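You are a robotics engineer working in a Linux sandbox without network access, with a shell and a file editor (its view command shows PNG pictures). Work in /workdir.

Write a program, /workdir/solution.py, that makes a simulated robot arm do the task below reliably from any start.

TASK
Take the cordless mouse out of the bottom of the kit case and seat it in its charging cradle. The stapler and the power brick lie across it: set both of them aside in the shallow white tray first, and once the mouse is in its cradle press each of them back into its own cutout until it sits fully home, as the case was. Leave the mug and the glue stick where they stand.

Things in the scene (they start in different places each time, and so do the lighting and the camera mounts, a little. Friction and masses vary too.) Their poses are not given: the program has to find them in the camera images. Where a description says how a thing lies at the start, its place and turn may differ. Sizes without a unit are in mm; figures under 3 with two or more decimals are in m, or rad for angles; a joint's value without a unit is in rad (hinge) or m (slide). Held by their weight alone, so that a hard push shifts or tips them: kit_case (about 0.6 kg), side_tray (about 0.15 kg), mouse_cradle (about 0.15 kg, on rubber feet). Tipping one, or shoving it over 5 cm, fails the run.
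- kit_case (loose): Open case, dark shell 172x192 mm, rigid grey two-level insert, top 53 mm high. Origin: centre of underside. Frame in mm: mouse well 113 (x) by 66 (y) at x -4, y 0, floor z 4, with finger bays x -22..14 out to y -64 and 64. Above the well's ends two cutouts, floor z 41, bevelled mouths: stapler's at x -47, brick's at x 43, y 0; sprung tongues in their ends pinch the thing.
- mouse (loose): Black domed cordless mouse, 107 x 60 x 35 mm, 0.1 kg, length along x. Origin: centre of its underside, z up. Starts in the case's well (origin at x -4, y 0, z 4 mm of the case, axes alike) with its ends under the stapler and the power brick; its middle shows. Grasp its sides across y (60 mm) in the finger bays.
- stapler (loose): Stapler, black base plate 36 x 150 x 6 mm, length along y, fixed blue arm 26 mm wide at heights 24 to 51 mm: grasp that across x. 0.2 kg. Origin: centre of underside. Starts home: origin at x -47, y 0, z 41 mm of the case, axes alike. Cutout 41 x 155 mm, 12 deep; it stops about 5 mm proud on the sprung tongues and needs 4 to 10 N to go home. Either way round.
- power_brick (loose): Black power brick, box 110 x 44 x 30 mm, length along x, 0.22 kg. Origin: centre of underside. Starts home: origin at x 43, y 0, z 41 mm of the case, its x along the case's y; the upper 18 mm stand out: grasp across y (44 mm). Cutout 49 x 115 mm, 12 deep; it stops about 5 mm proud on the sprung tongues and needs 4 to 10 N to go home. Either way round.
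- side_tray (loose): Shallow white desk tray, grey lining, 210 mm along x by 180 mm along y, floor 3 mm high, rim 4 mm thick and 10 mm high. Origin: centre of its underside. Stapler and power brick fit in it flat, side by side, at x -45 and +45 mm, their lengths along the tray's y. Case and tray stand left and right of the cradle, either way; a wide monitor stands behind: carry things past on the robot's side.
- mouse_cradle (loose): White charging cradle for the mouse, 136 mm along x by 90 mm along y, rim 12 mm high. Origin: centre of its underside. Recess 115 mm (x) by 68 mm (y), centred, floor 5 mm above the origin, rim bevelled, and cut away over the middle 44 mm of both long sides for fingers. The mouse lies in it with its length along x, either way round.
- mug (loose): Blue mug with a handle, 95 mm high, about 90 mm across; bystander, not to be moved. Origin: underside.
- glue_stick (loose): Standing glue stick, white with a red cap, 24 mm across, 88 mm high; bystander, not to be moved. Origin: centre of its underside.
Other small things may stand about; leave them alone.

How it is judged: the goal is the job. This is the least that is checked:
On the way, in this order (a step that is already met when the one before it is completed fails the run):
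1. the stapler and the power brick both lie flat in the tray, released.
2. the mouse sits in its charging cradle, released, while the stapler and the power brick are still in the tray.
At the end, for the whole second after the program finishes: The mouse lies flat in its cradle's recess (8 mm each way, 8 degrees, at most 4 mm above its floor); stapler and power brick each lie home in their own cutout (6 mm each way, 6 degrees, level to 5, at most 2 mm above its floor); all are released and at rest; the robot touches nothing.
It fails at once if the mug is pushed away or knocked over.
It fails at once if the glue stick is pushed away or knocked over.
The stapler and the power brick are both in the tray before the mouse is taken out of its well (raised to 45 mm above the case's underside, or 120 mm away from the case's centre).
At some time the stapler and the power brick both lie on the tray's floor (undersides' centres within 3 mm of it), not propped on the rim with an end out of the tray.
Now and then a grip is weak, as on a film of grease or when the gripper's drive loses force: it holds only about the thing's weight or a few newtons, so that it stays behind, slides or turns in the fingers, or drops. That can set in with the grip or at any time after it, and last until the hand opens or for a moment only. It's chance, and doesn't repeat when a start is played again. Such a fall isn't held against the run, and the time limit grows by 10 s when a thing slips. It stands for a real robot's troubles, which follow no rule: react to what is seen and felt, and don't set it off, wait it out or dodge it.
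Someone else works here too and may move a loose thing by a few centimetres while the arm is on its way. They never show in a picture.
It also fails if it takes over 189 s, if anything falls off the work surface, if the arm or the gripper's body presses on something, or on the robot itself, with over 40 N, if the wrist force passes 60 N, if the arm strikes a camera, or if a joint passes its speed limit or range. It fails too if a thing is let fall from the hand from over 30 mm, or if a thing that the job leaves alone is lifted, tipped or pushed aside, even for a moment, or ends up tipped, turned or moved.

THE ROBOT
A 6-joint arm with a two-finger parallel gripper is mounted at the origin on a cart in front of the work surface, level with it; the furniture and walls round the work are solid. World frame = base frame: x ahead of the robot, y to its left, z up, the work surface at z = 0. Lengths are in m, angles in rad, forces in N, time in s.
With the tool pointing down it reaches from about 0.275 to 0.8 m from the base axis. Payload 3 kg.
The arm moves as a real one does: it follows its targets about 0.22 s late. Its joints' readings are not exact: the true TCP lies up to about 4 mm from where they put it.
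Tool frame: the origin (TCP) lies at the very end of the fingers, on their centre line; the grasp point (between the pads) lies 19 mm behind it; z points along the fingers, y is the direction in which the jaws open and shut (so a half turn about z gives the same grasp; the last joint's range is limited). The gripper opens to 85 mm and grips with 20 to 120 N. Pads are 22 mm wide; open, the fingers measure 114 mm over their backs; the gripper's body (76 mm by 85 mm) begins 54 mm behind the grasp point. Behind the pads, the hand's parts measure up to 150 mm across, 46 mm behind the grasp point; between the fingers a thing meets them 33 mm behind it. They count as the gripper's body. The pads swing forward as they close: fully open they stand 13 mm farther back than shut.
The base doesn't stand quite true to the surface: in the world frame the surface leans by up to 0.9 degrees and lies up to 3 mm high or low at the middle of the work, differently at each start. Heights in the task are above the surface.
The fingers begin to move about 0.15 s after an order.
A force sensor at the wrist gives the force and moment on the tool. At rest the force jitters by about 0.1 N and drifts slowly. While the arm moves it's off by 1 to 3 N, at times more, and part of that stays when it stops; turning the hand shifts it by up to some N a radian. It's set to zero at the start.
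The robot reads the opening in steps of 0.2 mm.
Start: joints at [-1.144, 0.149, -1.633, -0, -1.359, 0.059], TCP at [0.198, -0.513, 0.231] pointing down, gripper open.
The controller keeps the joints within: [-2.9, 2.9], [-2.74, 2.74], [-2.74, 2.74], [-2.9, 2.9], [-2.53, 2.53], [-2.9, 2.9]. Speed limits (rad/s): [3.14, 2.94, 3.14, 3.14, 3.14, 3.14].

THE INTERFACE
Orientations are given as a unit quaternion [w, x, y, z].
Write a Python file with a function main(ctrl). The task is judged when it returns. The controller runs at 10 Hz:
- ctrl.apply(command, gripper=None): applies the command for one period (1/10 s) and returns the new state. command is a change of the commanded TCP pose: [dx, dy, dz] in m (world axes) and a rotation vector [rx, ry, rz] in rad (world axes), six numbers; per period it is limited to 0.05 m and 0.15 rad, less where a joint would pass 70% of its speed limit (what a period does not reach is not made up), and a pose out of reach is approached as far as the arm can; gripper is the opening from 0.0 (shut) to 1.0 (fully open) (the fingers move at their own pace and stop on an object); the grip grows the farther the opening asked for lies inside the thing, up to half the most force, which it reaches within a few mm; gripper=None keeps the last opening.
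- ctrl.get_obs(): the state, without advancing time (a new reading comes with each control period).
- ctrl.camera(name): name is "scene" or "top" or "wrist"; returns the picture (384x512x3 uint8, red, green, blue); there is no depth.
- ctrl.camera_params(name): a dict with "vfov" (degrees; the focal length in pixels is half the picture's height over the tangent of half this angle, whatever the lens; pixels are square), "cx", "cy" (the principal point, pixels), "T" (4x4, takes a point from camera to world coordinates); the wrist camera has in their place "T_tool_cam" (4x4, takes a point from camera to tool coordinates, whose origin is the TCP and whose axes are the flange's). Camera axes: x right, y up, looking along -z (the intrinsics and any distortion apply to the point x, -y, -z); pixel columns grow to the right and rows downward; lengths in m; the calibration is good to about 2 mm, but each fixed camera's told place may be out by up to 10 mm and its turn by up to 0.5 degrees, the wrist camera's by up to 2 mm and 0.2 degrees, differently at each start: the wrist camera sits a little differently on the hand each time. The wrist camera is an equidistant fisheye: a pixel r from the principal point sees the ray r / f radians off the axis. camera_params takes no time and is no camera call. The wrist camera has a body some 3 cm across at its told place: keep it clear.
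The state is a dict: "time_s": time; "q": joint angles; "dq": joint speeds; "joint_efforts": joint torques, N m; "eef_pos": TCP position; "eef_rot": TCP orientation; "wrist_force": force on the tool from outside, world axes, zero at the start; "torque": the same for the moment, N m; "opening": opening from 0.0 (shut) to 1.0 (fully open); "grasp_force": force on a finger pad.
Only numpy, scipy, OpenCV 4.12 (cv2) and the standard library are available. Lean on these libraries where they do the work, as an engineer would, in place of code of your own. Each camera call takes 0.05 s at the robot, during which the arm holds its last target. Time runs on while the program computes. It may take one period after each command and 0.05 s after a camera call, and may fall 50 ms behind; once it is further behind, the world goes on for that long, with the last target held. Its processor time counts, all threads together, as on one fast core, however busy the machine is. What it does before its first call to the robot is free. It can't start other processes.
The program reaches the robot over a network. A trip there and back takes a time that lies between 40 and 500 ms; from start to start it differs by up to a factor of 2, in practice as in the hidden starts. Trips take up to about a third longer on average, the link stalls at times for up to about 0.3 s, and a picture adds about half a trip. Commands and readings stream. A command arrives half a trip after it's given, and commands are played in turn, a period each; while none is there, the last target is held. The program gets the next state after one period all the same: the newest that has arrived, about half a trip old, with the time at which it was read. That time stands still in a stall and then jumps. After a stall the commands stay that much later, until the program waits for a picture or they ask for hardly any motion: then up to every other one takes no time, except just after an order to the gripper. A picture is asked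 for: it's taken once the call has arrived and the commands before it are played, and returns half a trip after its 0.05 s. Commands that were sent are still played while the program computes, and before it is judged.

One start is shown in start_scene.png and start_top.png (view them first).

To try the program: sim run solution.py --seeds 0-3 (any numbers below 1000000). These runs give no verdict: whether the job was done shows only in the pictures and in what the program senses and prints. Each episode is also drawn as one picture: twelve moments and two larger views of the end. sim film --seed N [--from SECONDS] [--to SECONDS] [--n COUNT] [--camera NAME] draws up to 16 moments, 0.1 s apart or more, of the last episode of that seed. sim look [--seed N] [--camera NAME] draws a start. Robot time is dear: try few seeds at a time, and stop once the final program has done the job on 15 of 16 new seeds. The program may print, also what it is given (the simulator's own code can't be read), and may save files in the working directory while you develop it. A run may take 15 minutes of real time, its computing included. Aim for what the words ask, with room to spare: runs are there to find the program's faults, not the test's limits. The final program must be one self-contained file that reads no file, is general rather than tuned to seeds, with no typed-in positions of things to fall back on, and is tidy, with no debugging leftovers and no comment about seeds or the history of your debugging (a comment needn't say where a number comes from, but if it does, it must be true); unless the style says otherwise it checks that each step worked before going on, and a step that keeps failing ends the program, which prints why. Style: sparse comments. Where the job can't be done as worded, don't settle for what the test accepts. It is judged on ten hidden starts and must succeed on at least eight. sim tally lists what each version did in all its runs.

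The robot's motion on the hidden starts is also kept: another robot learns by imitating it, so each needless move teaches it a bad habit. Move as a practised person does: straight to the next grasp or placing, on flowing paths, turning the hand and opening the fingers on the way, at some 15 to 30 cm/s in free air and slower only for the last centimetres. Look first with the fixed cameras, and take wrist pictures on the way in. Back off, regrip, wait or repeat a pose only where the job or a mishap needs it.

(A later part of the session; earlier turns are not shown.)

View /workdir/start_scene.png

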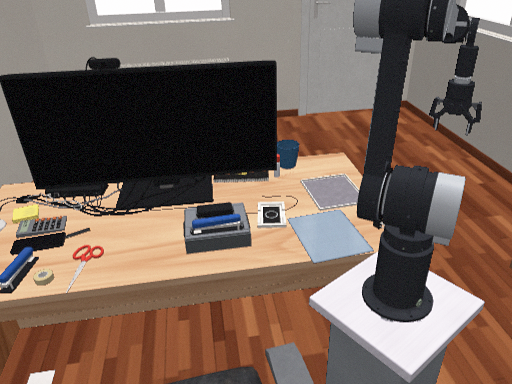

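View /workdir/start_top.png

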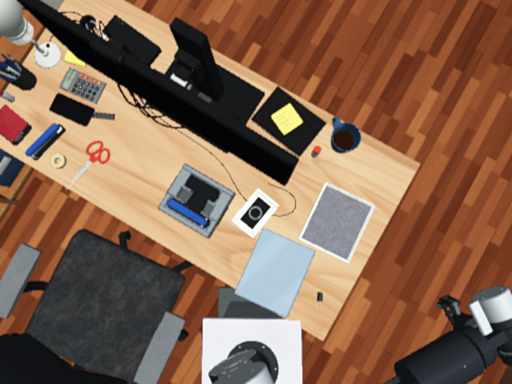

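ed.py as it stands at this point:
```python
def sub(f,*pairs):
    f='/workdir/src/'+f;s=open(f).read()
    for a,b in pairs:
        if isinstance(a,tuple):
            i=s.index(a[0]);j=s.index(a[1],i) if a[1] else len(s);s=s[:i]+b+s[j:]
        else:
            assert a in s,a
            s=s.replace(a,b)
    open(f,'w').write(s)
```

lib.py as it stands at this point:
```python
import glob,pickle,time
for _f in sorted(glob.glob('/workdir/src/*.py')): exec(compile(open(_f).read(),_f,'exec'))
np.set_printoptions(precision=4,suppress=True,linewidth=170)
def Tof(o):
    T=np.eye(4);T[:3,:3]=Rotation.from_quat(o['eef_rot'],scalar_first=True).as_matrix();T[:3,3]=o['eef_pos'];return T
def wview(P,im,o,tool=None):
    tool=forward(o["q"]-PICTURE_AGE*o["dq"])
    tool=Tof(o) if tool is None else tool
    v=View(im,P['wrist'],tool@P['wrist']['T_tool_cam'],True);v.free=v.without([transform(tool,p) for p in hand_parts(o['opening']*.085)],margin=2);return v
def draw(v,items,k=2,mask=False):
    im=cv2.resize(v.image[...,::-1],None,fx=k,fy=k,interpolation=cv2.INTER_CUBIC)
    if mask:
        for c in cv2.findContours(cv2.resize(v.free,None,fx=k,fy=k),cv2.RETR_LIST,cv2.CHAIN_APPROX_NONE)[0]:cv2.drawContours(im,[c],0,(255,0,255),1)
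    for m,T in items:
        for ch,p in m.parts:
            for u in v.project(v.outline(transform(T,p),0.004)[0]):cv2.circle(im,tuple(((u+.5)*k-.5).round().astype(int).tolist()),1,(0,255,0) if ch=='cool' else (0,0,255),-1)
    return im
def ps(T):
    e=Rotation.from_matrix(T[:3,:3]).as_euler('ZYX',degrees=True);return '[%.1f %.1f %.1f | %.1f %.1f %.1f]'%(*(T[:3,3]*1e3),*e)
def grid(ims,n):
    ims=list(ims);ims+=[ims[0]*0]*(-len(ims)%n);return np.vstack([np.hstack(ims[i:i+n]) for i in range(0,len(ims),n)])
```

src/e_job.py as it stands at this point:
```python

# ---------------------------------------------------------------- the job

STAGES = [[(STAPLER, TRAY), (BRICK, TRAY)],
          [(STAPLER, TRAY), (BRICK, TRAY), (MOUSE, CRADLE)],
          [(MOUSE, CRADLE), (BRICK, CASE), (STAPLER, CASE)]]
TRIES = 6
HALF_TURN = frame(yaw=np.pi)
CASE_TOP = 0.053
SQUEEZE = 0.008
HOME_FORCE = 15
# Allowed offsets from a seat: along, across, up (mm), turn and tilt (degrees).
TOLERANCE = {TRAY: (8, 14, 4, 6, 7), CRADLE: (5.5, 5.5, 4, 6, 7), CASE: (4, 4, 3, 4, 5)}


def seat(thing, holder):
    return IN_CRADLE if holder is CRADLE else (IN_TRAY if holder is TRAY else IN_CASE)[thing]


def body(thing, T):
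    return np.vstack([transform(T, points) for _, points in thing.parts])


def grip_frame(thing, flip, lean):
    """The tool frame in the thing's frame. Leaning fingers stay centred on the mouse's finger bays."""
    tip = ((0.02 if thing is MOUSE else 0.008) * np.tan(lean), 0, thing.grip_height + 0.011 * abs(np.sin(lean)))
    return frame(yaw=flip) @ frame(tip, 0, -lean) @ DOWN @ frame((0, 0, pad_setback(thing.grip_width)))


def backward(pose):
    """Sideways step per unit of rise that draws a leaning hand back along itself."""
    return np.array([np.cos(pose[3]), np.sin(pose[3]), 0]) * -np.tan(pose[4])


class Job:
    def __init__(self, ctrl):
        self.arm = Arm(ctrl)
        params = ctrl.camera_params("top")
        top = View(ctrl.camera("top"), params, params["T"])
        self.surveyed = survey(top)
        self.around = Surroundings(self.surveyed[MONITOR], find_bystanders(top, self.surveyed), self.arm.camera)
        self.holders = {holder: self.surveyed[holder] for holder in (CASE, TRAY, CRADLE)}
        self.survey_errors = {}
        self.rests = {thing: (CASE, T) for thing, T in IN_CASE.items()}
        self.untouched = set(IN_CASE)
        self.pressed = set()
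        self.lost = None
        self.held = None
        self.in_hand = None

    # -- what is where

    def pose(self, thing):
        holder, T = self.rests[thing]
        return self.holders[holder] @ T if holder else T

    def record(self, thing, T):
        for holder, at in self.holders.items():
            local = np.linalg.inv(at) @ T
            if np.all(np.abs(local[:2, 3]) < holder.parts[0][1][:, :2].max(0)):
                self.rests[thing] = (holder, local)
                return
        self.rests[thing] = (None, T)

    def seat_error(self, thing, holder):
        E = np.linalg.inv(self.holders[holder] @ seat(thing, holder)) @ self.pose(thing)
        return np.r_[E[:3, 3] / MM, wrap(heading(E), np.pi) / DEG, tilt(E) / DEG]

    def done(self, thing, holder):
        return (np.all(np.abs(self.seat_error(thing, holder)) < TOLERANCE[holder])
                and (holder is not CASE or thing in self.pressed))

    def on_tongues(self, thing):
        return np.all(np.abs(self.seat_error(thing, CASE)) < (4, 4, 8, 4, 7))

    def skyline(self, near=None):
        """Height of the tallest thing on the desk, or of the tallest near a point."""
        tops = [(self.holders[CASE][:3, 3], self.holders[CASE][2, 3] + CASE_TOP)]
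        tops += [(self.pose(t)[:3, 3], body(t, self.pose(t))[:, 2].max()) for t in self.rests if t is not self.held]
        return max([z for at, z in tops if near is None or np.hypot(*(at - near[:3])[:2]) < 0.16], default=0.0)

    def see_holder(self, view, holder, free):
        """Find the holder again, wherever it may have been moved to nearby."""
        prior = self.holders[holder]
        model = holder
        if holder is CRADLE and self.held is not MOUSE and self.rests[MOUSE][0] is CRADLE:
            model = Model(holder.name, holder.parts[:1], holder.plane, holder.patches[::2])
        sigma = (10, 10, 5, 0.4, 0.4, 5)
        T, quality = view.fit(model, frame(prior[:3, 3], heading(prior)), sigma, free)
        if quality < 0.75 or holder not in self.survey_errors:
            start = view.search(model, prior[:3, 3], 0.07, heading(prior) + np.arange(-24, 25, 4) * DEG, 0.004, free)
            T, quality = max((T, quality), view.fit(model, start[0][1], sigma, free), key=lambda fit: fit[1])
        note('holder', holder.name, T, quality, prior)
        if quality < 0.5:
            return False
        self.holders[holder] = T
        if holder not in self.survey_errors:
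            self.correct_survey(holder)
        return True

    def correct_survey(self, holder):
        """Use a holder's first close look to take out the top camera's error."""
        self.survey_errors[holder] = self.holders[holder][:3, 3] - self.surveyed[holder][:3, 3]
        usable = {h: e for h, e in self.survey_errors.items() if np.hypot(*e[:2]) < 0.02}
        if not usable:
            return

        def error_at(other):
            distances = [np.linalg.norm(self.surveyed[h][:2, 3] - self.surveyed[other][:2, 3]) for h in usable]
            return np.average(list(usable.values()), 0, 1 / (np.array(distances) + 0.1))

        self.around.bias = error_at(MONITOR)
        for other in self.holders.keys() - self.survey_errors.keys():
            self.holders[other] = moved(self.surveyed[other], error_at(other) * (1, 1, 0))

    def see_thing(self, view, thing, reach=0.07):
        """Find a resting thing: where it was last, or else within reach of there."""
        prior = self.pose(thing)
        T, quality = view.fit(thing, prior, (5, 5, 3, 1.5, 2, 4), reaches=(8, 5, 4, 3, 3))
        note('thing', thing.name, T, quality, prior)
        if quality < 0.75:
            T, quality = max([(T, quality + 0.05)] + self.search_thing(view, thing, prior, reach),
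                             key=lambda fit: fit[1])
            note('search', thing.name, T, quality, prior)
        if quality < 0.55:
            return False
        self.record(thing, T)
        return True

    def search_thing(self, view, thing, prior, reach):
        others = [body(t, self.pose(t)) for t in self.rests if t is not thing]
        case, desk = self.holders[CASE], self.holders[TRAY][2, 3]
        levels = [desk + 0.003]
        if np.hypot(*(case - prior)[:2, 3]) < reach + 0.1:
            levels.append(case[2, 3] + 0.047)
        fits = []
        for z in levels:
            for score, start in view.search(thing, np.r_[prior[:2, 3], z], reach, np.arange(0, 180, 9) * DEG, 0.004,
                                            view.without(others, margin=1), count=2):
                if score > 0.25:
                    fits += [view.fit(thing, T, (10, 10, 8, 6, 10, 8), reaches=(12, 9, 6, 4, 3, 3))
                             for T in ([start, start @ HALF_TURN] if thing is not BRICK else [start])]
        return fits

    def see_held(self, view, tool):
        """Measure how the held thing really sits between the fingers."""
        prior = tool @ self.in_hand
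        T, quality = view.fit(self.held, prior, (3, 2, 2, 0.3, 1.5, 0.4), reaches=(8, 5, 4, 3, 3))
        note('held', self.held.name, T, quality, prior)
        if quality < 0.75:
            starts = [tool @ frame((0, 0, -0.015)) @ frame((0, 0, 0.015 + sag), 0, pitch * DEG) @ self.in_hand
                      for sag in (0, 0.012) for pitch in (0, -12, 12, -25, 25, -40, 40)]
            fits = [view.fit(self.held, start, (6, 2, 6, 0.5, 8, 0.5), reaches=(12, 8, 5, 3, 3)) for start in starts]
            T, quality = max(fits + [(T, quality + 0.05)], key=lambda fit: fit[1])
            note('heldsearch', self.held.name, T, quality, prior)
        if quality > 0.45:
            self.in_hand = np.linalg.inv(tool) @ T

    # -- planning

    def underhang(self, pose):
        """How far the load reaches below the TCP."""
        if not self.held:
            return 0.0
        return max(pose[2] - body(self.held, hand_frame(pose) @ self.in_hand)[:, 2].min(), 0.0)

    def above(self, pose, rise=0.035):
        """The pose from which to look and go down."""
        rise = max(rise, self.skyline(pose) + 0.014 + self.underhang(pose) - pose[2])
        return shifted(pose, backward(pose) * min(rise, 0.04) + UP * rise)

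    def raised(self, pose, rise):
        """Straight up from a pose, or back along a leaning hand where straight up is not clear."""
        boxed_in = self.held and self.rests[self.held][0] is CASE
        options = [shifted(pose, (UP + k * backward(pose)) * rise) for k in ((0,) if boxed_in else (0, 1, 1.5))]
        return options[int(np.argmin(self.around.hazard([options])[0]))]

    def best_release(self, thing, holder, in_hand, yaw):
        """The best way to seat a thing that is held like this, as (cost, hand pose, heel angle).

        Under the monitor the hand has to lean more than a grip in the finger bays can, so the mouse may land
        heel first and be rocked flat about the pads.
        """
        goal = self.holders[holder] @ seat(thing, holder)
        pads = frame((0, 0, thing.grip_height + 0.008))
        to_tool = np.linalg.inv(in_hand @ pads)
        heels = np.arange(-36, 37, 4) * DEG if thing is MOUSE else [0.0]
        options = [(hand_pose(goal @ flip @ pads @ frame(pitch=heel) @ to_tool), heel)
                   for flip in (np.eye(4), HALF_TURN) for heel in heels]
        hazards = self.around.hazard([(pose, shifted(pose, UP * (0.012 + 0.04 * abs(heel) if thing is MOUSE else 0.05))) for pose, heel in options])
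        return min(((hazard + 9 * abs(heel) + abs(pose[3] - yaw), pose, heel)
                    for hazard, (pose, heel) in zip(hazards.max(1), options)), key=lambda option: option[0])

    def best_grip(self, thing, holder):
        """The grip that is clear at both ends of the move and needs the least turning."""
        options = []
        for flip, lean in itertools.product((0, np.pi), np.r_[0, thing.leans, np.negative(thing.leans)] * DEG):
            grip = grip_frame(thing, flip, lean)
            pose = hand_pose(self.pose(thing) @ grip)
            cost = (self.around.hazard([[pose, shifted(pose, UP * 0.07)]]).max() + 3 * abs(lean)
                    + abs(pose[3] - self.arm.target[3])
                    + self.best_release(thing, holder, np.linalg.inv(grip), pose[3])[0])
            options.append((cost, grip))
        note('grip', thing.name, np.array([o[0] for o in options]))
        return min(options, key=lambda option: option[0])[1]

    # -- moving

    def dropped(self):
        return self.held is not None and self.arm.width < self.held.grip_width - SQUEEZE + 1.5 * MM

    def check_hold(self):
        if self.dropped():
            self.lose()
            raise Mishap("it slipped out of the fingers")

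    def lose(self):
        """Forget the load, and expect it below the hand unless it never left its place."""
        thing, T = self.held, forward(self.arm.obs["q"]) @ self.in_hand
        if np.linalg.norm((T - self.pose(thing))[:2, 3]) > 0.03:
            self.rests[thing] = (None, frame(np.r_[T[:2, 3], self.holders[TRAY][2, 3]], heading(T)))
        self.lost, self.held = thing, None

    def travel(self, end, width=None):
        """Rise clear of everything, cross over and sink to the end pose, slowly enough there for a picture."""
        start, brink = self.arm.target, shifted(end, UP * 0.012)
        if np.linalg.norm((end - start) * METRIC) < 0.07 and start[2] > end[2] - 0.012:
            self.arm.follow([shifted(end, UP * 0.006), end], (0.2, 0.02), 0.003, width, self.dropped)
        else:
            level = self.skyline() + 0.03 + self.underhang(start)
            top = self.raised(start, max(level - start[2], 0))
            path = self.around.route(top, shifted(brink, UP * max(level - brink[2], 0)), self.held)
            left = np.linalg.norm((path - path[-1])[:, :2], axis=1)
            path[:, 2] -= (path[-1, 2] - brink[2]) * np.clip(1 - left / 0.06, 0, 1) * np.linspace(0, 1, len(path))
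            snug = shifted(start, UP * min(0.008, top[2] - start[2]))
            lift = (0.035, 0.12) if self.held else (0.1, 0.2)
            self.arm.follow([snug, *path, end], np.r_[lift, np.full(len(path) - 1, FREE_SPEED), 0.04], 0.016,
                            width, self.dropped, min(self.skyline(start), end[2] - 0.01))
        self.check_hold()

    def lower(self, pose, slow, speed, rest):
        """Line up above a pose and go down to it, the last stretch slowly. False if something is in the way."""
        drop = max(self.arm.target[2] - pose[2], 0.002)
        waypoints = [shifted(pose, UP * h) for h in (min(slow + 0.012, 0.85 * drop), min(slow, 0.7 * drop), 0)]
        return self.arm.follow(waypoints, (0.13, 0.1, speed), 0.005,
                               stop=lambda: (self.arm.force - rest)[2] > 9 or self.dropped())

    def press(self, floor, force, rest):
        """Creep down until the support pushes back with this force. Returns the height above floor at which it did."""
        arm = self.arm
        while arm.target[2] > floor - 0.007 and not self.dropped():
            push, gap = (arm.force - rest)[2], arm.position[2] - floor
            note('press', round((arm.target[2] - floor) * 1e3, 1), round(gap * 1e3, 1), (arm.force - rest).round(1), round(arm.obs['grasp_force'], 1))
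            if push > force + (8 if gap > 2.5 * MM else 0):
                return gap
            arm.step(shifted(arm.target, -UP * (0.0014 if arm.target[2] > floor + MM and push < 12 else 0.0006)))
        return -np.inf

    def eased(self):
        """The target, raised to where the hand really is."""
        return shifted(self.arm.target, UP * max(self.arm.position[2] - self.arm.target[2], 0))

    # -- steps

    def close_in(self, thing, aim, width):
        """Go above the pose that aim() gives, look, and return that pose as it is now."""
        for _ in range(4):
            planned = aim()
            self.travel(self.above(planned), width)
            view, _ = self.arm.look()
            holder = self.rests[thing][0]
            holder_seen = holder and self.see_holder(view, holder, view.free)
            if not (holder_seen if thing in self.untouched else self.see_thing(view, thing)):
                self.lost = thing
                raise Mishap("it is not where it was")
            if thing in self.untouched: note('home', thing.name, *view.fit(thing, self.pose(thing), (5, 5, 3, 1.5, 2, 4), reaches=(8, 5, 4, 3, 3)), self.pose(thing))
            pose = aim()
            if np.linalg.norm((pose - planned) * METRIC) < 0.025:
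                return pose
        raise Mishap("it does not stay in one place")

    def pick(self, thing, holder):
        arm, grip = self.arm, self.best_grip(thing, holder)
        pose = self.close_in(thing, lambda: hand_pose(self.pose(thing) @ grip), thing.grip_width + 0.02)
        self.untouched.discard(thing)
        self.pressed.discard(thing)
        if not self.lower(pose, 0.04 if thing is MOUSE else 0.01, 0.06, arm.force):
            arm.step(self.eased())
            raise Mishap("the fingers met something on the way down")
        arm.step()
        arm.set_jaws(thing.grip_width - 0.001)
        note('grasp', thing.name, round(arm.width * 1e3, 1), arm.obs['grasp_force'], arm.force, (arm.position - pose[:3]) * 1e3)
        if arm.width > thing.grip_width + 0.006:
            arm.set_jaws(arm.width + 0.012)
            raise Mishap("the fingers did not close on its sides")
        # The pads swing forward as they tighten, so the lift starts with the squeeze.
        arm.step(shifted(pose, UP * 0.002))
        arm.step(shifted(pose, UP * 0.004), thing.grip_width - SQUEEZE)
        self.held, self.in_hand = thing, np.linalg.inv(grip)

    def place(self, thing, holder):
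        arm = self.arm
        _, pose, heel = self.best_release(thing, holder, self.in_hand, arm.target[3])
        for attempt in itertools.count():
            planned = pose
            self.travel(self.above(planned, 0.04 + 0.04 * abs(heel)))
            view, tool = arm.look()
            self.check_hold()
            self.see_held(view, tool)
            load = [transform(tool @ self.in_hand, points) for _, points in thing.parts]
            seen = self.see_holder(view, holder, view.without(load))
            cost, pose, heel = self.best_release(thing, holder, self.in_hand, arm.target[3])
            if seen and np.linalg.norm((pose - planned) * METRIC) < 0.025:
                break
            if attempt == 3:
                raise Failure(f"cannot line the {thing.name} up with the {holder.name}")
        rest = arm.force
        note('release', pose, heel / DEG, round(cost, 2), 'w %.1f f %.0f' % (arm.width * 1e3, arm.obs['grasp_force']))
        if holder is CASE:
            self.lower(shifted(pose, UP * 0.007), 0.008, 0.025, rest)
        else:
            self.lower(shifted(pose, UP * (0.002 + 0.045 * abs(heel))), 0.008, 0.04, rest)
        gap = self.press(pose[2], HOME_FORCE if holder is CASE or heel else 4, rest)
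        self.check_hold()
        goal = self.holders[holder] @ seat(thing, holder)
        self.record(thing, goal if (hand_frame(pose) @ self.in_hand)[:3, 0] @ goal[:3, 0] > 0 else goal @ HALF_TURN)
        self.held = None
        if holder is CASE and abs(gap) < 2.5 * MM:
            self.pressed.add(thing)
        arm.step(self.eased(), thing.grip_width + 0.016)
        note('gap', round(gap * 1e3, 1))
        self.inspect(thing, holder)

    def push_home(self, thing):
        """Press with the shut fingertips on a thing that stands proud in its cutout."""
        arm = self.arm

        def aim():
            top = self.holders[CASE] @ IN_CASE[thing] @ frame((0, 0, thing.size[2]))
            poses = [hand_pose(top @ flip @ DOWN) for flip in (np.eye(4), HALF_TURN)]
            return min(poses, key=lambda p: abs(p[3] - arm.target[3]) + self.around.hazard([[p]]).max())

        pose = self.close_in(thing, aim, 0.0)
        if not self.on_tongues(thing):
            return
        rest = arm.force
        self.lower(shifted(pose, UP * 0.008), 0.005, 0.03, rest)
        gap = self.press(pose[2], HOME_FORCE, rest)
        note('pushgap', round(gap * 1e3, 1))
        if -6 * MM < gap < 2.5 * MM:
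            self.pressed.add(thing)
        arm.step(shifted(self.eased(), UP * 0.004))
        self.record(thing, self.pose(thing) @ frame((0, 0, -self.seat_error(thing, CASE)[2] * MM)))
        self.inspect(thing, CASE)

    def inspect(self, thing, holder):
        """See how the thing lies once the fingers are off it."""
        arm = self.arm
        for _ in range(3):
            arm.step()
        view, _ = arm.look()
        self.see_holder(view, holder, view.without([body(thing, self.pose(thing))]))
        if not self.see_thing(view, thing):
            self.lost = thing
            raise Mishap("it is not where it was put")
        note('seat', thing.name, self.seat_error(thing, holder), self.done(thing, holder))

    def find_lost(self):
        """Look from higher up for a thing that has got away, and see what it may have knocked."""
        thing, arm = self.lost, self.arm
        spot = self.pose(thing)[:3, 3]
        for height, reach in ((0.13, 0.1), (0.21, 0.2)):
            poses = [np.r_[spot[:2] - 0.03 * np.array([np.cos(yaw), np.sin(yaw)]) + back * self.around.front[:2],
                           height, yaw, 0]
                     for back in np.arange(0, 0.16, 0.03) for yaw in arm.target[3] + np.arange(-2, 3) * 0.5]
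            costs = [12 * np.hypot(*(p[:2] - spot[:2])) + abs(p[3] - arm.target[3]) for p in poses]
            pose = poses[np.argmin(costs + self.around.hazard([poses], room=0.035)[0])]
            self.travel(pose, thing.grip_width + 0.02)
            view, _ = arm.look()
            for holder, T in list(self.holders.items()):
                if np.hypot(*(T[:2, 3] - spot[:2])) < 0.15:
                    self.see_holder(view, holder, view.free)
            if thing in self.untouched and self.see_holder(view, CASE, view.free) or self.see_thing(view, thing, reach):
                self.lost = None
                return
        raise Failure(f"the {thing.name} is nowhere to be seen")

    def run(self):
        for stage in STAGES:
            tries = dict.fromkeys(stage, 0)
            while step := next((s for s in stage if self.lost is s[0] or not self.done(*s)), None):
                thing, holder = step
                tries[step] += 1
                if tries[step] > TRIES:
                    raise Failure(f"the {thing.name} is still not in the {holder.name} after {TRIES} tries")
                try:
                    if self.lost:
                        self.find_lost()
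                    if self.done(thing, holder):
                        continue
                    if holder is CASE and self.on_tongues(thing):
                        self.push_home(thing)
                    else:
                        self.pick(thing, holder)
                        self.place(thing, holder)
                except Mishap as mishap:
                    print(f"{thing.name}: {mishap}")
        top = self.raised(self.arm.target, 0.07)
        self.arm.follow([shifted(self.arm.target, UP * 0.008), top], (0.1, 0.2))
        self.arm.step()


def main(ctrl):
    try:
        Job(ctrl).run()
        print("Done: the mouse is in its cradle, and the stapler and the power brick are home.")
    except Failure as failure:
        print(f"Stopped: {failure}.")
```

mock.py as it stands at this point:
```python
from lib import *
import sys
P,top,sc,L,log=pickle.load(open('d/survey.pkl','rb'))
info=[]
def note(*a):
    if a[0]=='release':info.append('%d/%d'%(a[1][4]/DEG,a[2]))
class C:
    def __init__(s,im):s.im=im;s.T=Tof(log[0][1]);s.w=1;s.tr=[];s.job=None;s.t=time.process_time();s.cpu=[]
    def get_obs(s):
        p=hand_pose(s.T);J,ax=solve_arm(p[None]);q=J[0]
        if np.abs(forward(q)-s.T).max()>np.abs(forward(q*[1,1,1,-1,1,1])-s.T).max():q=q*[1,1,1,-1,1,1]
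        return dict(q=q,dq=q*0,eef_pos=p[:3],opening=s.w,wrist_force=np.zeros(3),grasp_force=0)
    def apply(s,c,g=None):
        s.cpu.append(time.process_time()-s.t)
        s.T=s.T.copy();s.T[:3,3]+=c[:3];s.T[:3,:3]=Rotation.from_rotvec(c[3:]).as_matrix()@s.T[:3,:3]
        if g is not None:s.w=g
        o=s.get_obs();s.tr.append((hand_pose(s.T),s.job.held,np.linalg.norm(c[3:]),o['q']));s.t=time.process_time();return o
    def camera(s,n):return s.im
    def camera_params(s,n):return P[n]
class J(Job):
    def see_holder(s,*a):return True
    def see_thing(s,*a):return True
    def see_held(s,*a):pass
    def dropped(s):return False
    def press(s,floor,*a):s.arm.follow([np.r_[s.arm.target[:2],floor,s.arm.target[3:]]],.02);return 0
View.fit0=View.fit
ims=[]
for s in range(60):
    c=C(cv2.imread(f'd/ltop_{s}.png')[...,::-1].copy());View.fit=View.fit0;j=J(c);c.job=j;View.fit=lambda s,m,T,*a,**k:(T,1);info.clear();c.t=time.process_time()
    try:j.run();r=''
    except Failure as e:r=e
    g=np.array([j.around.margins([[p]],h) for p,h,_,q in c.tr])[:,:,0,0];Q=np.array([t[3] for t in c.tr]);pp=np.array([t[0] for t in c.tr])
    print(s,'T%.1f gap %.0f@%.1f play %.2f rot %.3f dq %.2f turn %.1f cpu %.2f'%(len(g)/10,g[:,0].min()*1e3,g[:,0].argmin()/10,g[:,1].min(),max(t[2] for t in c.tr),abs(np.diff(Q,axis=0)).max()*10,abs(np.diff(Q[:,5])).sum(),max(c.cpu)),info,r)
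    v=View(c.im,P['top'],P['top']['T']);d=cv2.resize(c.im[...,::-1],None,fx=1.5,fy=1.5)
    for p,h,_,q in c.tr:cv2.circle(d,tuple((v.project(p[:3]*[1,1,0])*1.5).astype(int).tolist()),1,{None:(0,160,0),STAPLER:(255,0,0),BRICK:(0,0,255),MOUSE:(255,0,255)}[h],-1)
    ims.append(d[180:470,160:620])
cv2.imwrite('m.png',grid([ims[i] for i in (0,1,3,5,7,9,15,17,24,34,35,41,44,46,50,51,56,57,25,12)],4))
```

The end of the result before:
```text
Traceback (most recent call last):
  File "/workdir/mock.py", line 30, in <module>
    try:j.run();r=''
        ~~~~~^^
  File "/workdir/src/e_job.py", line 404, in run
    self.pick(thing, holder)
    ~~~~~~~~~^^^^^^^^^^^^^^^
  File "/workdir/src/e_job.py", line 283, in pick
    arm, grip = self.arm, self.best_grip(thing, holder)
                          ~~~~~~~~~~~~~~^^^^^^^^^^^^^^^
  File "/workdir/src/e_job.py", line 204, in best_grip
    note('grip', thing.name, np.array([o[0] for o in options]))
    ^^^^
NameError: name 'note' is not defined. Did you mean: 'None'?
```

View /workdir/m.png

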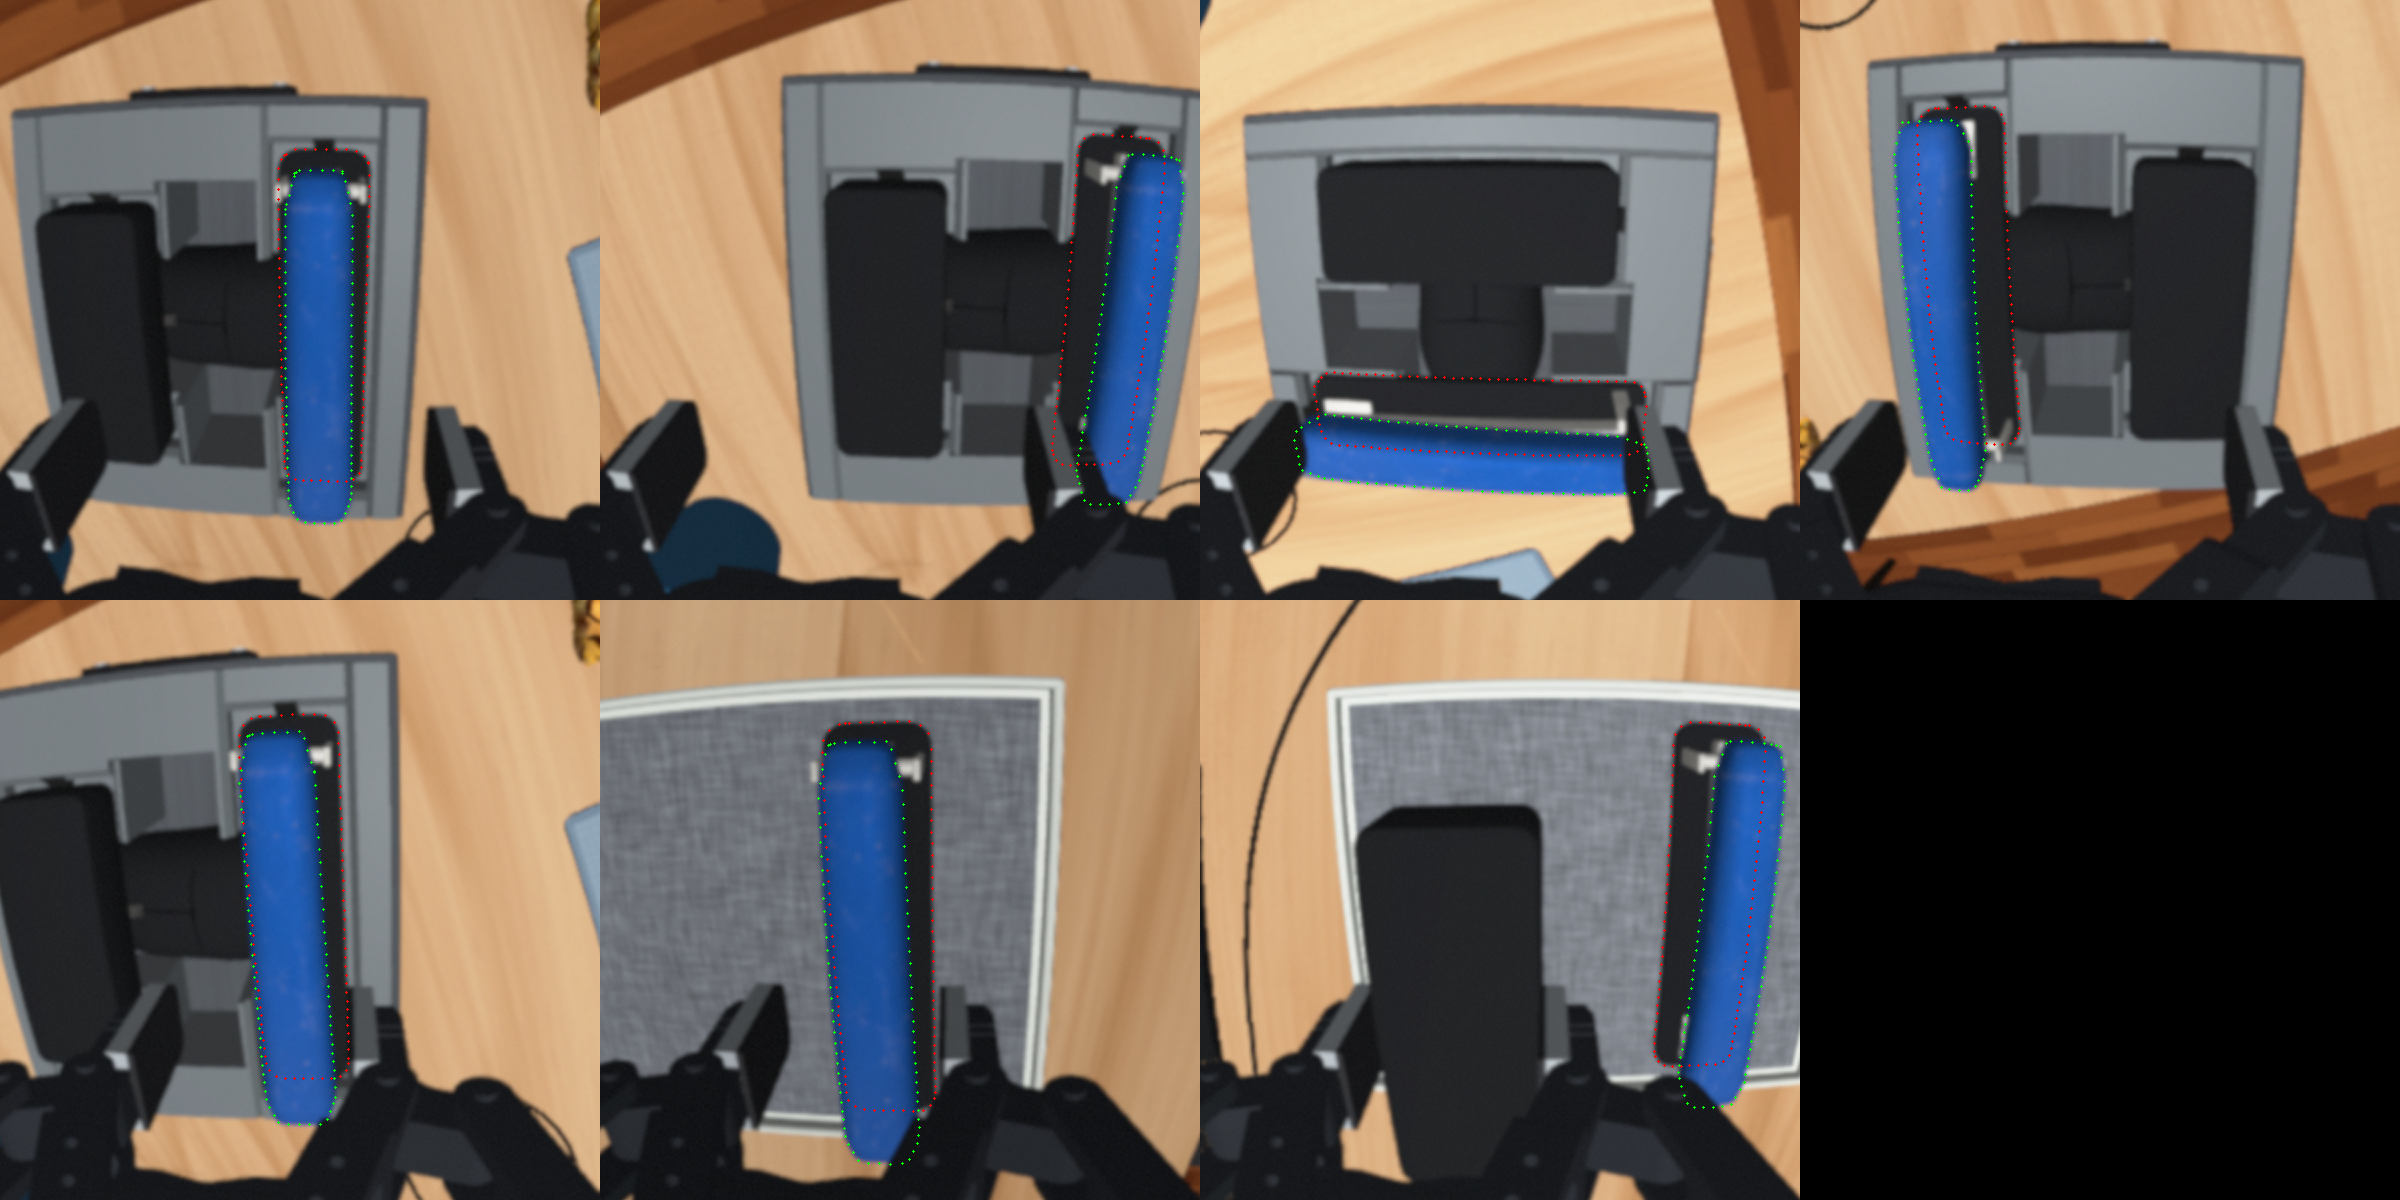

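```bash
cd /workdir; python3 - <<'E'
from ed import sub
sub('e_job.py',
("start, brink = self.arm.target, shifted(end, UP * 0.012)","start, brink = self.arm.target, shifted(end, (UP + backward(end)) * 0.012)"),
('''            top = self.raised(start, max(level - start[2], 0))
            path = self.around.route(top, shifted(brink, UP * max(level - brink[2], 0)), self.held)
''','''            top = self.raised(start, max(level - start[2], 0))
            path = self.around.route(top, shifted(brink, (UP + backward(end)) * max(level - brink[2], 0)), self.held)
'''),
("            path[:, 2] -= (path[-1, 2] - brink[2]) * np.clip(1 - left / 0.06, 0, 1) * np.linspace(0, 1, len(path))","            path -= np.outer(np.clip(1 - left / 0.06, 0, 1) * np.linspace(0, 1, len(path)), path[-1] - brink)"),
("backward(pose) * min(rise, 0.04) + UP * rise","(UP + backward(pose)) * rise"))
E
sed -i 's/^View.fit0=View.fit/import lib;lib.note=note;View.fit0=View.fit/' mock.py; OMP_NUM_THREADS=1 python3 mock.py
```

View /workdir/m.png

```text
0 T45.4 gap 33@13.6 play 0.42 rot 0.106 dq 1.11 turn 8.8 cpu 0.05 ['0/0', '0/0', '0/0', '0/0', '0/0'] 
1 T43.9 gap 16@25.2 play 0.65 rot 0.095 dq 0.86 turn 5.9 cpu 0.05 ['0/0', '-13/0', '9/0', '-14/0', '0/0'] 
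2 T47.3 gap 32@10.7 play 0.10 rot 0.107 dq 1.09 turn 11.8 cpu 0.05 ['-6/0', '0/0', '0/0', '0/0', '0/0'] 
3 T48.6 gap 12@24.0 play 0.40 rot 0.114 dq 1.02 turn 12.6 cpu 0.05 ['-13/0', '-6/0', '-9/0', '7/0', '14/0'] 
4 T46.2 gap 23@25.1 play 0.13 rot 0.101 dq 1.41 turn 11.6 cpu 0.05 ['0/0', '0/0', '21/-12', '0/0', '0/0'] 
5 T46.0 gap -2@25.0 play 0.30 rot 0.093 dq 3.71 turn 11.6 cpu 0.05 ['0/0', '0/0', '36/-28', '0/0', '0/0'] 
6 T43.6 gap 19@24.0 play 0.20 rot 0.107 dq 1.31 turn 11.6 cpu 0.04 ['0/0', '0/0', '13/-4', '0/0', '0/0'] 
7 T47.8 gap -5@25.9 play 0.23 rot 0.083 dq 0.98 turn 10.7 cpu 0.05 ['0/0', '0/0', '36/-28', '0/0', '0/0'] 
8 T44.3 gap 32@31.4 play 0.21 rot 0.105 dq 1.35 turn 14.0 cpu 0.05 ['0/0', '0/0', '9/0', '0/0', '0/0'] 
9 T46.6 gap 26@31.1 play 0.39 rot 0.069 dq 1.01 turn 9.2 cpu 0.06 ['0/0', '0/0', '0/0', '0/0', '0/0'] 
10 T49.2 gap 30@21.7 play 0.33 rot 0.102 dq 1.17 turn 10.2 cpu 0.04 ['0/0', '0/0', '9/0', '0/0', '0/0'] 
11 T47.8 gap 32@19.8 play 0.28 rot 0.080 dq 0.99 turn 10.0 cpu 0.05 ['0/0', '0/0', '0/0', '0/0', '0/0'] 
12 T43.8 gap -12@23.6 play 0.10 rot 0.100 dq 1.12 turn 9.2 cpu 0.05 ['0/0', '-7/0', '40/-32', '-7/0', '0/0'] 
13 T44.1 gap 7@24.0 play 0.22 rot 0.100 dq 1.03 turn 9.4 cpu 0.05 ['0/0', '0/0', '8/0', '0/0', '0/0'] 
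14 T49.7 gap 31@11.5 play 0.49 rot 0.079 dq 1.27 turn 10.7 cpu 0.05 ['0/0', '0/0', '0/0', '0/0', '0/0'] 
15 T47.8 gap -4@24.3 play 0.29 rot 0.096 dq 0.99 turn 10.4 cpu 0.06 ['-14/0', '-7/0', '-8/0', '6/0', '13/0'] 
16 T46.8 gap 11@26.9 play 0.20 rot 0.081 dq 0.99 turn 10.3 cpu 0.04 ['0/0', '0/0', '13/-4', '0/0', '0/0'] 
17 T48.0 gap -12@26.3 play 0.24 rot 0.094 dq 43.68 turn 24.8 cpu 0.05 ['0/0', '0/0', '40/-32', '0/0', '0/0'] 
18 T49.4 gap 32@20.8 play 0.49 rot 0.069 dq 1.21 turn 10.3 cpu 0.05 ['0/0', '0/0', '0/0', '0/0', '0/0'] 
19 T46.1 gap -14@24.6 play 0.11 rot 0.093 dq 1.47 turn 12.2 cpu 0.06 ['-7/0', '0/0', '44/-36', '0/0', '-7/0'] 
20 T48.0 gap -3@26.1 play 0.44 rot 0.077 dq 1.09 turn 10.5 cpu 0.06 ['0/0', '6/0', '36/-28', '6/0', '0/0'] 
21 T46.6 gap 14@23.3 play 0.09 rot 0.076 dq 1.08 turn 10.9 cpu 0.05 ['-6/0', '-6/0', '8/0', '7/0', '7/0'] 
22 T49.2 gap 15@27.4 play 0.25 rot 0.076 dq 0.99 turn 10.1 cpu 0.05 ['0/0', '0/0', '13/-4', '0/0', '0/0'] 
23 T47.8 gap 26@13.7 play 0.08 rot 0.097 dq 1.19 turn 11.8 cpu 0.06 ['-7/0', '0/0', '-8/0', '0/0', '-7/0'] 
24 T50.7 gap -9@28.4 play 0.37 rot 0.112 dq 2.50 turn 13.3 cpu 0.06 ['0/0', '7/0', '-36/-28', '-7/0', '0/0'] 
25 T44.2 gap 10@19.7 play 0.58 rot 0.109 dq 1.23 turn 9.6 cpu 0.06 ['-6/0', '0/0', '12/-12', '0/0', '-6/0'] 
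26 T48.3 gap -16@26.2 play 0.13 rot 0.100 dq 1.44 turn 12.2 cpu 0.06 ['0/0', '0/0', '44/-36', '0/0', '0/0'] 
27 T47.7 gap 24@27.3 play 0.10 rot 0.116 dq 1.35 turn 14.3 cpu 0.06 ['-7/0', '0/0', '0/0', '0/0', '0/0'] 
28 T46.3 gap 32@36.8 play 0.47 rot 0.106 dq 1.13 turn 8.3 cpu 0.04 ['0/0', '0/0', '0/0', '0/0', '0/0'] 
29 T42.6 gap 32@10.0 play 0.24 rot 0.105 dq 1.22 turn 10.1 cpu 0.04 ['0/0', '0/0', '0/0', '0/0', '0/0'] 
30 T45.4 gap 32@10.7 play 0.08 rot 0.081 dq 1.29 turn 12.7 cpu 0.05 ['0/0', '-6/0', '9/0', '6/0', '0/0'] 
31 T48.9 gap 32@17.0 play 0.14 rot 0.073 dq 1.22 turn 11.3 cpu 0.05 ['0/0', '0/0', '0/0', '0/0', '0/0'] 
32 T51.8 gap -1@28.8 play 0.09 rot 0.095 dq 0.97 turn 12.2 cpu 0.05 ['-7/0', '0/0', '36/-28', '0/0', '-6/0'] 
33 T47.5 gap 11@25.9 play 0.17 rot 0.091 dq 1.00 turn 11.0 cpu 0.05 ['0/0', '0/0', '8/0', '0/0', '0/0'] 
34 T46.2 gap 23@46.0 play 0.41 rot 0.103 dq 1.11 turn 11.1 cpu 0.06 ['0/0', '-14/0', '9/0', '-13/0', '0/0'] 
35 T48.5 gap -13@27.1 play 0.26 rot 0.115 dq 3.16 turn 13.6 cpu 0.06 ['-6/0', '-6/0', '-40/-32', '7/0', '7/0'] 
36 T48.0 gap 31@10.8 play 0.31 rot 0.087 dq 1.11 turn 11.8 cpu 0.05 ['0/0', '0/0', '0/0', '0/0', '0/0'] 
37 T46.1 gap 7@25.5 play 0.60 rot 0.118 dq 1.38 turn 10.6 cpu 0.05 ['-6/0', '0/0', '-12/4', '0/0', '7/0'] 
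38 T47.0 gap 8@23.5 play 0.27 rot 0.086 dq 1.15 turn 12.2 cpu 0.05 ['-6/0', '-6/0', '13/-4', '7/0', '7/0'] 
39 T44.3 gap 10@13.4 play 0.31 rot 0.094 dq 0.95 turn 8.4 cpu 0.04 ['0/0', '-6/0', '8/0', '-6/0', '0/0'] 
40 T45.1 gap 14@24.7 play 0.23 rot 0.102 dq 1.20 turn 10.4 cpu 0.04 ['0/0', '0/0', '12/-4', '0/0', '0/0'] 
41 T45.7 gap 9@24.4 play 0.29 rot 0.098 dq 1.96 turn 14.0 cpu 0.04 ['0/0', '0/0', '28/-20', '0/0', '0/0'] 
42 T46.4 gap 31@36.4 play 0.29 rot 0.104 dq 1.31 turn 12.7 cpu 0.05 ['0/0', '0/0', '9/0', '0/0', '0/0'] 
43 T48.5 gap 31@11.0 play 0.15 rot 0.098 dq 1.19 turn 14.6 cpu 0.05 ['0/0', '0/0', '0/0', '0/0', '0/0'] 
44 T49.6 gap 8@14.0 play 0.19 rot 0.090 dq 1.08 turn 13.4 cpu 0.05 ['-6/0', '0/0', '-8/0', '0/0', '6/0'] 
45 T47.7 gap 19@26.8 play 0.22 rot 0.091 dq 1.25 turn 13.7 cpu 0.05 ['0/0', '0/0', '20/-12', '0/0', '0/0'] 
46 T43.5 gap -1@21.7 play 0.54 rot 0.108 dq 1.16 turn 10.5 cpu 0.05 ['-7/0', '-7/0', '9/0', '6/0', '6/0'] 
47 T45.4 gap 21@32.9 play 0.58 rot 0.105 dq 1.33 turn 9.4 cpu 0.06 ['-7/0', '0/0', '-9/0', '0/0', '-7/0'] 
48 T45.3 gap 32@35.7 play 0.30 rot 0.105 dq 1.18 turn 12.8 cpu 0.05 ['0/0', '0/0', '0/0', '0/0', '0/0'] 
49 T44.0 gap 26@32.1 play 0.49 rot 0.101 dq 1.24 turn 10.6 cpu 0.05 ['0/0', '0/0', '0/0', '0/0', '0/0'] 
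50 T46.9 gap -8@22.3 play 0.32 rot 0.097 dq 1.16 turn 13.7 cpu 0.05 ['-13/0', '-20/0', '9/0', '-20/0', '-13/0'] 
51 T44.9 gap 32@19.2 play 0.10 rot 0.079 dq 0.90 turn 11.0 cpu 0.04 ['-13/0', '-13/0', '0/0', '-13/0', '-13/0'] 
52 T48.6 gap 33@34.4 play 0.56 rot 0.075 dq 0.88 turn 8.5 cpu 0.04 ['0/0', '0/0', '0/0', '0/0', '0/0'] 
53 T44.0 gap 28@29.0 play 0.56 rot 0.096 dq 0.93 turn 7.6 cpu 0.04 ['0/0', '-6/0', '0/0', '-7/0', '0/0'] 
54 T49.7 gap -4@27.4 play 0.23 rot 0.095 dq 0.99 turn 9.2 cpu 0.05 ['0/0', '0/0', '36/-28', '0/0', '0/0'] 
55 T48.4 gap 26@31.5 play 0.10 rot 0.062 dq 0.92 turn 12.5 cpu 0.05 ['-14/0', '0/0', '0/0', '0/0', '-14/0'] 
56 T47.3 gap -12@26.4 play 0.24 rot 0.116 dq 3.65 turn 13.1 cpu 0.05 ['0/0', '0/0', '-40/-32', '0/0', '0/0'] 
57 T51.2 gap 30@35.8 play 0.14 rot 0.064 dq 1.21 turn 14.3 cpu 0.06 ['-6/0', '0/0', '0/0', '0/0', '7/0'] 
58 T44.2 gap 10@34.4 play 0.22 rot 0.086 dq 2.68 turn 10.2 cpu 0.05 ['0/0', '-21/0', '24/-16', '21/0', '0/0'] 
59 T43.6 gap 1@23.3 play 0.28 rot 0.088 dq 1.08 turn 9.7 cpu 0.06 ['0/0', '0/0', '20/-12', '0/0', '0/0']
```

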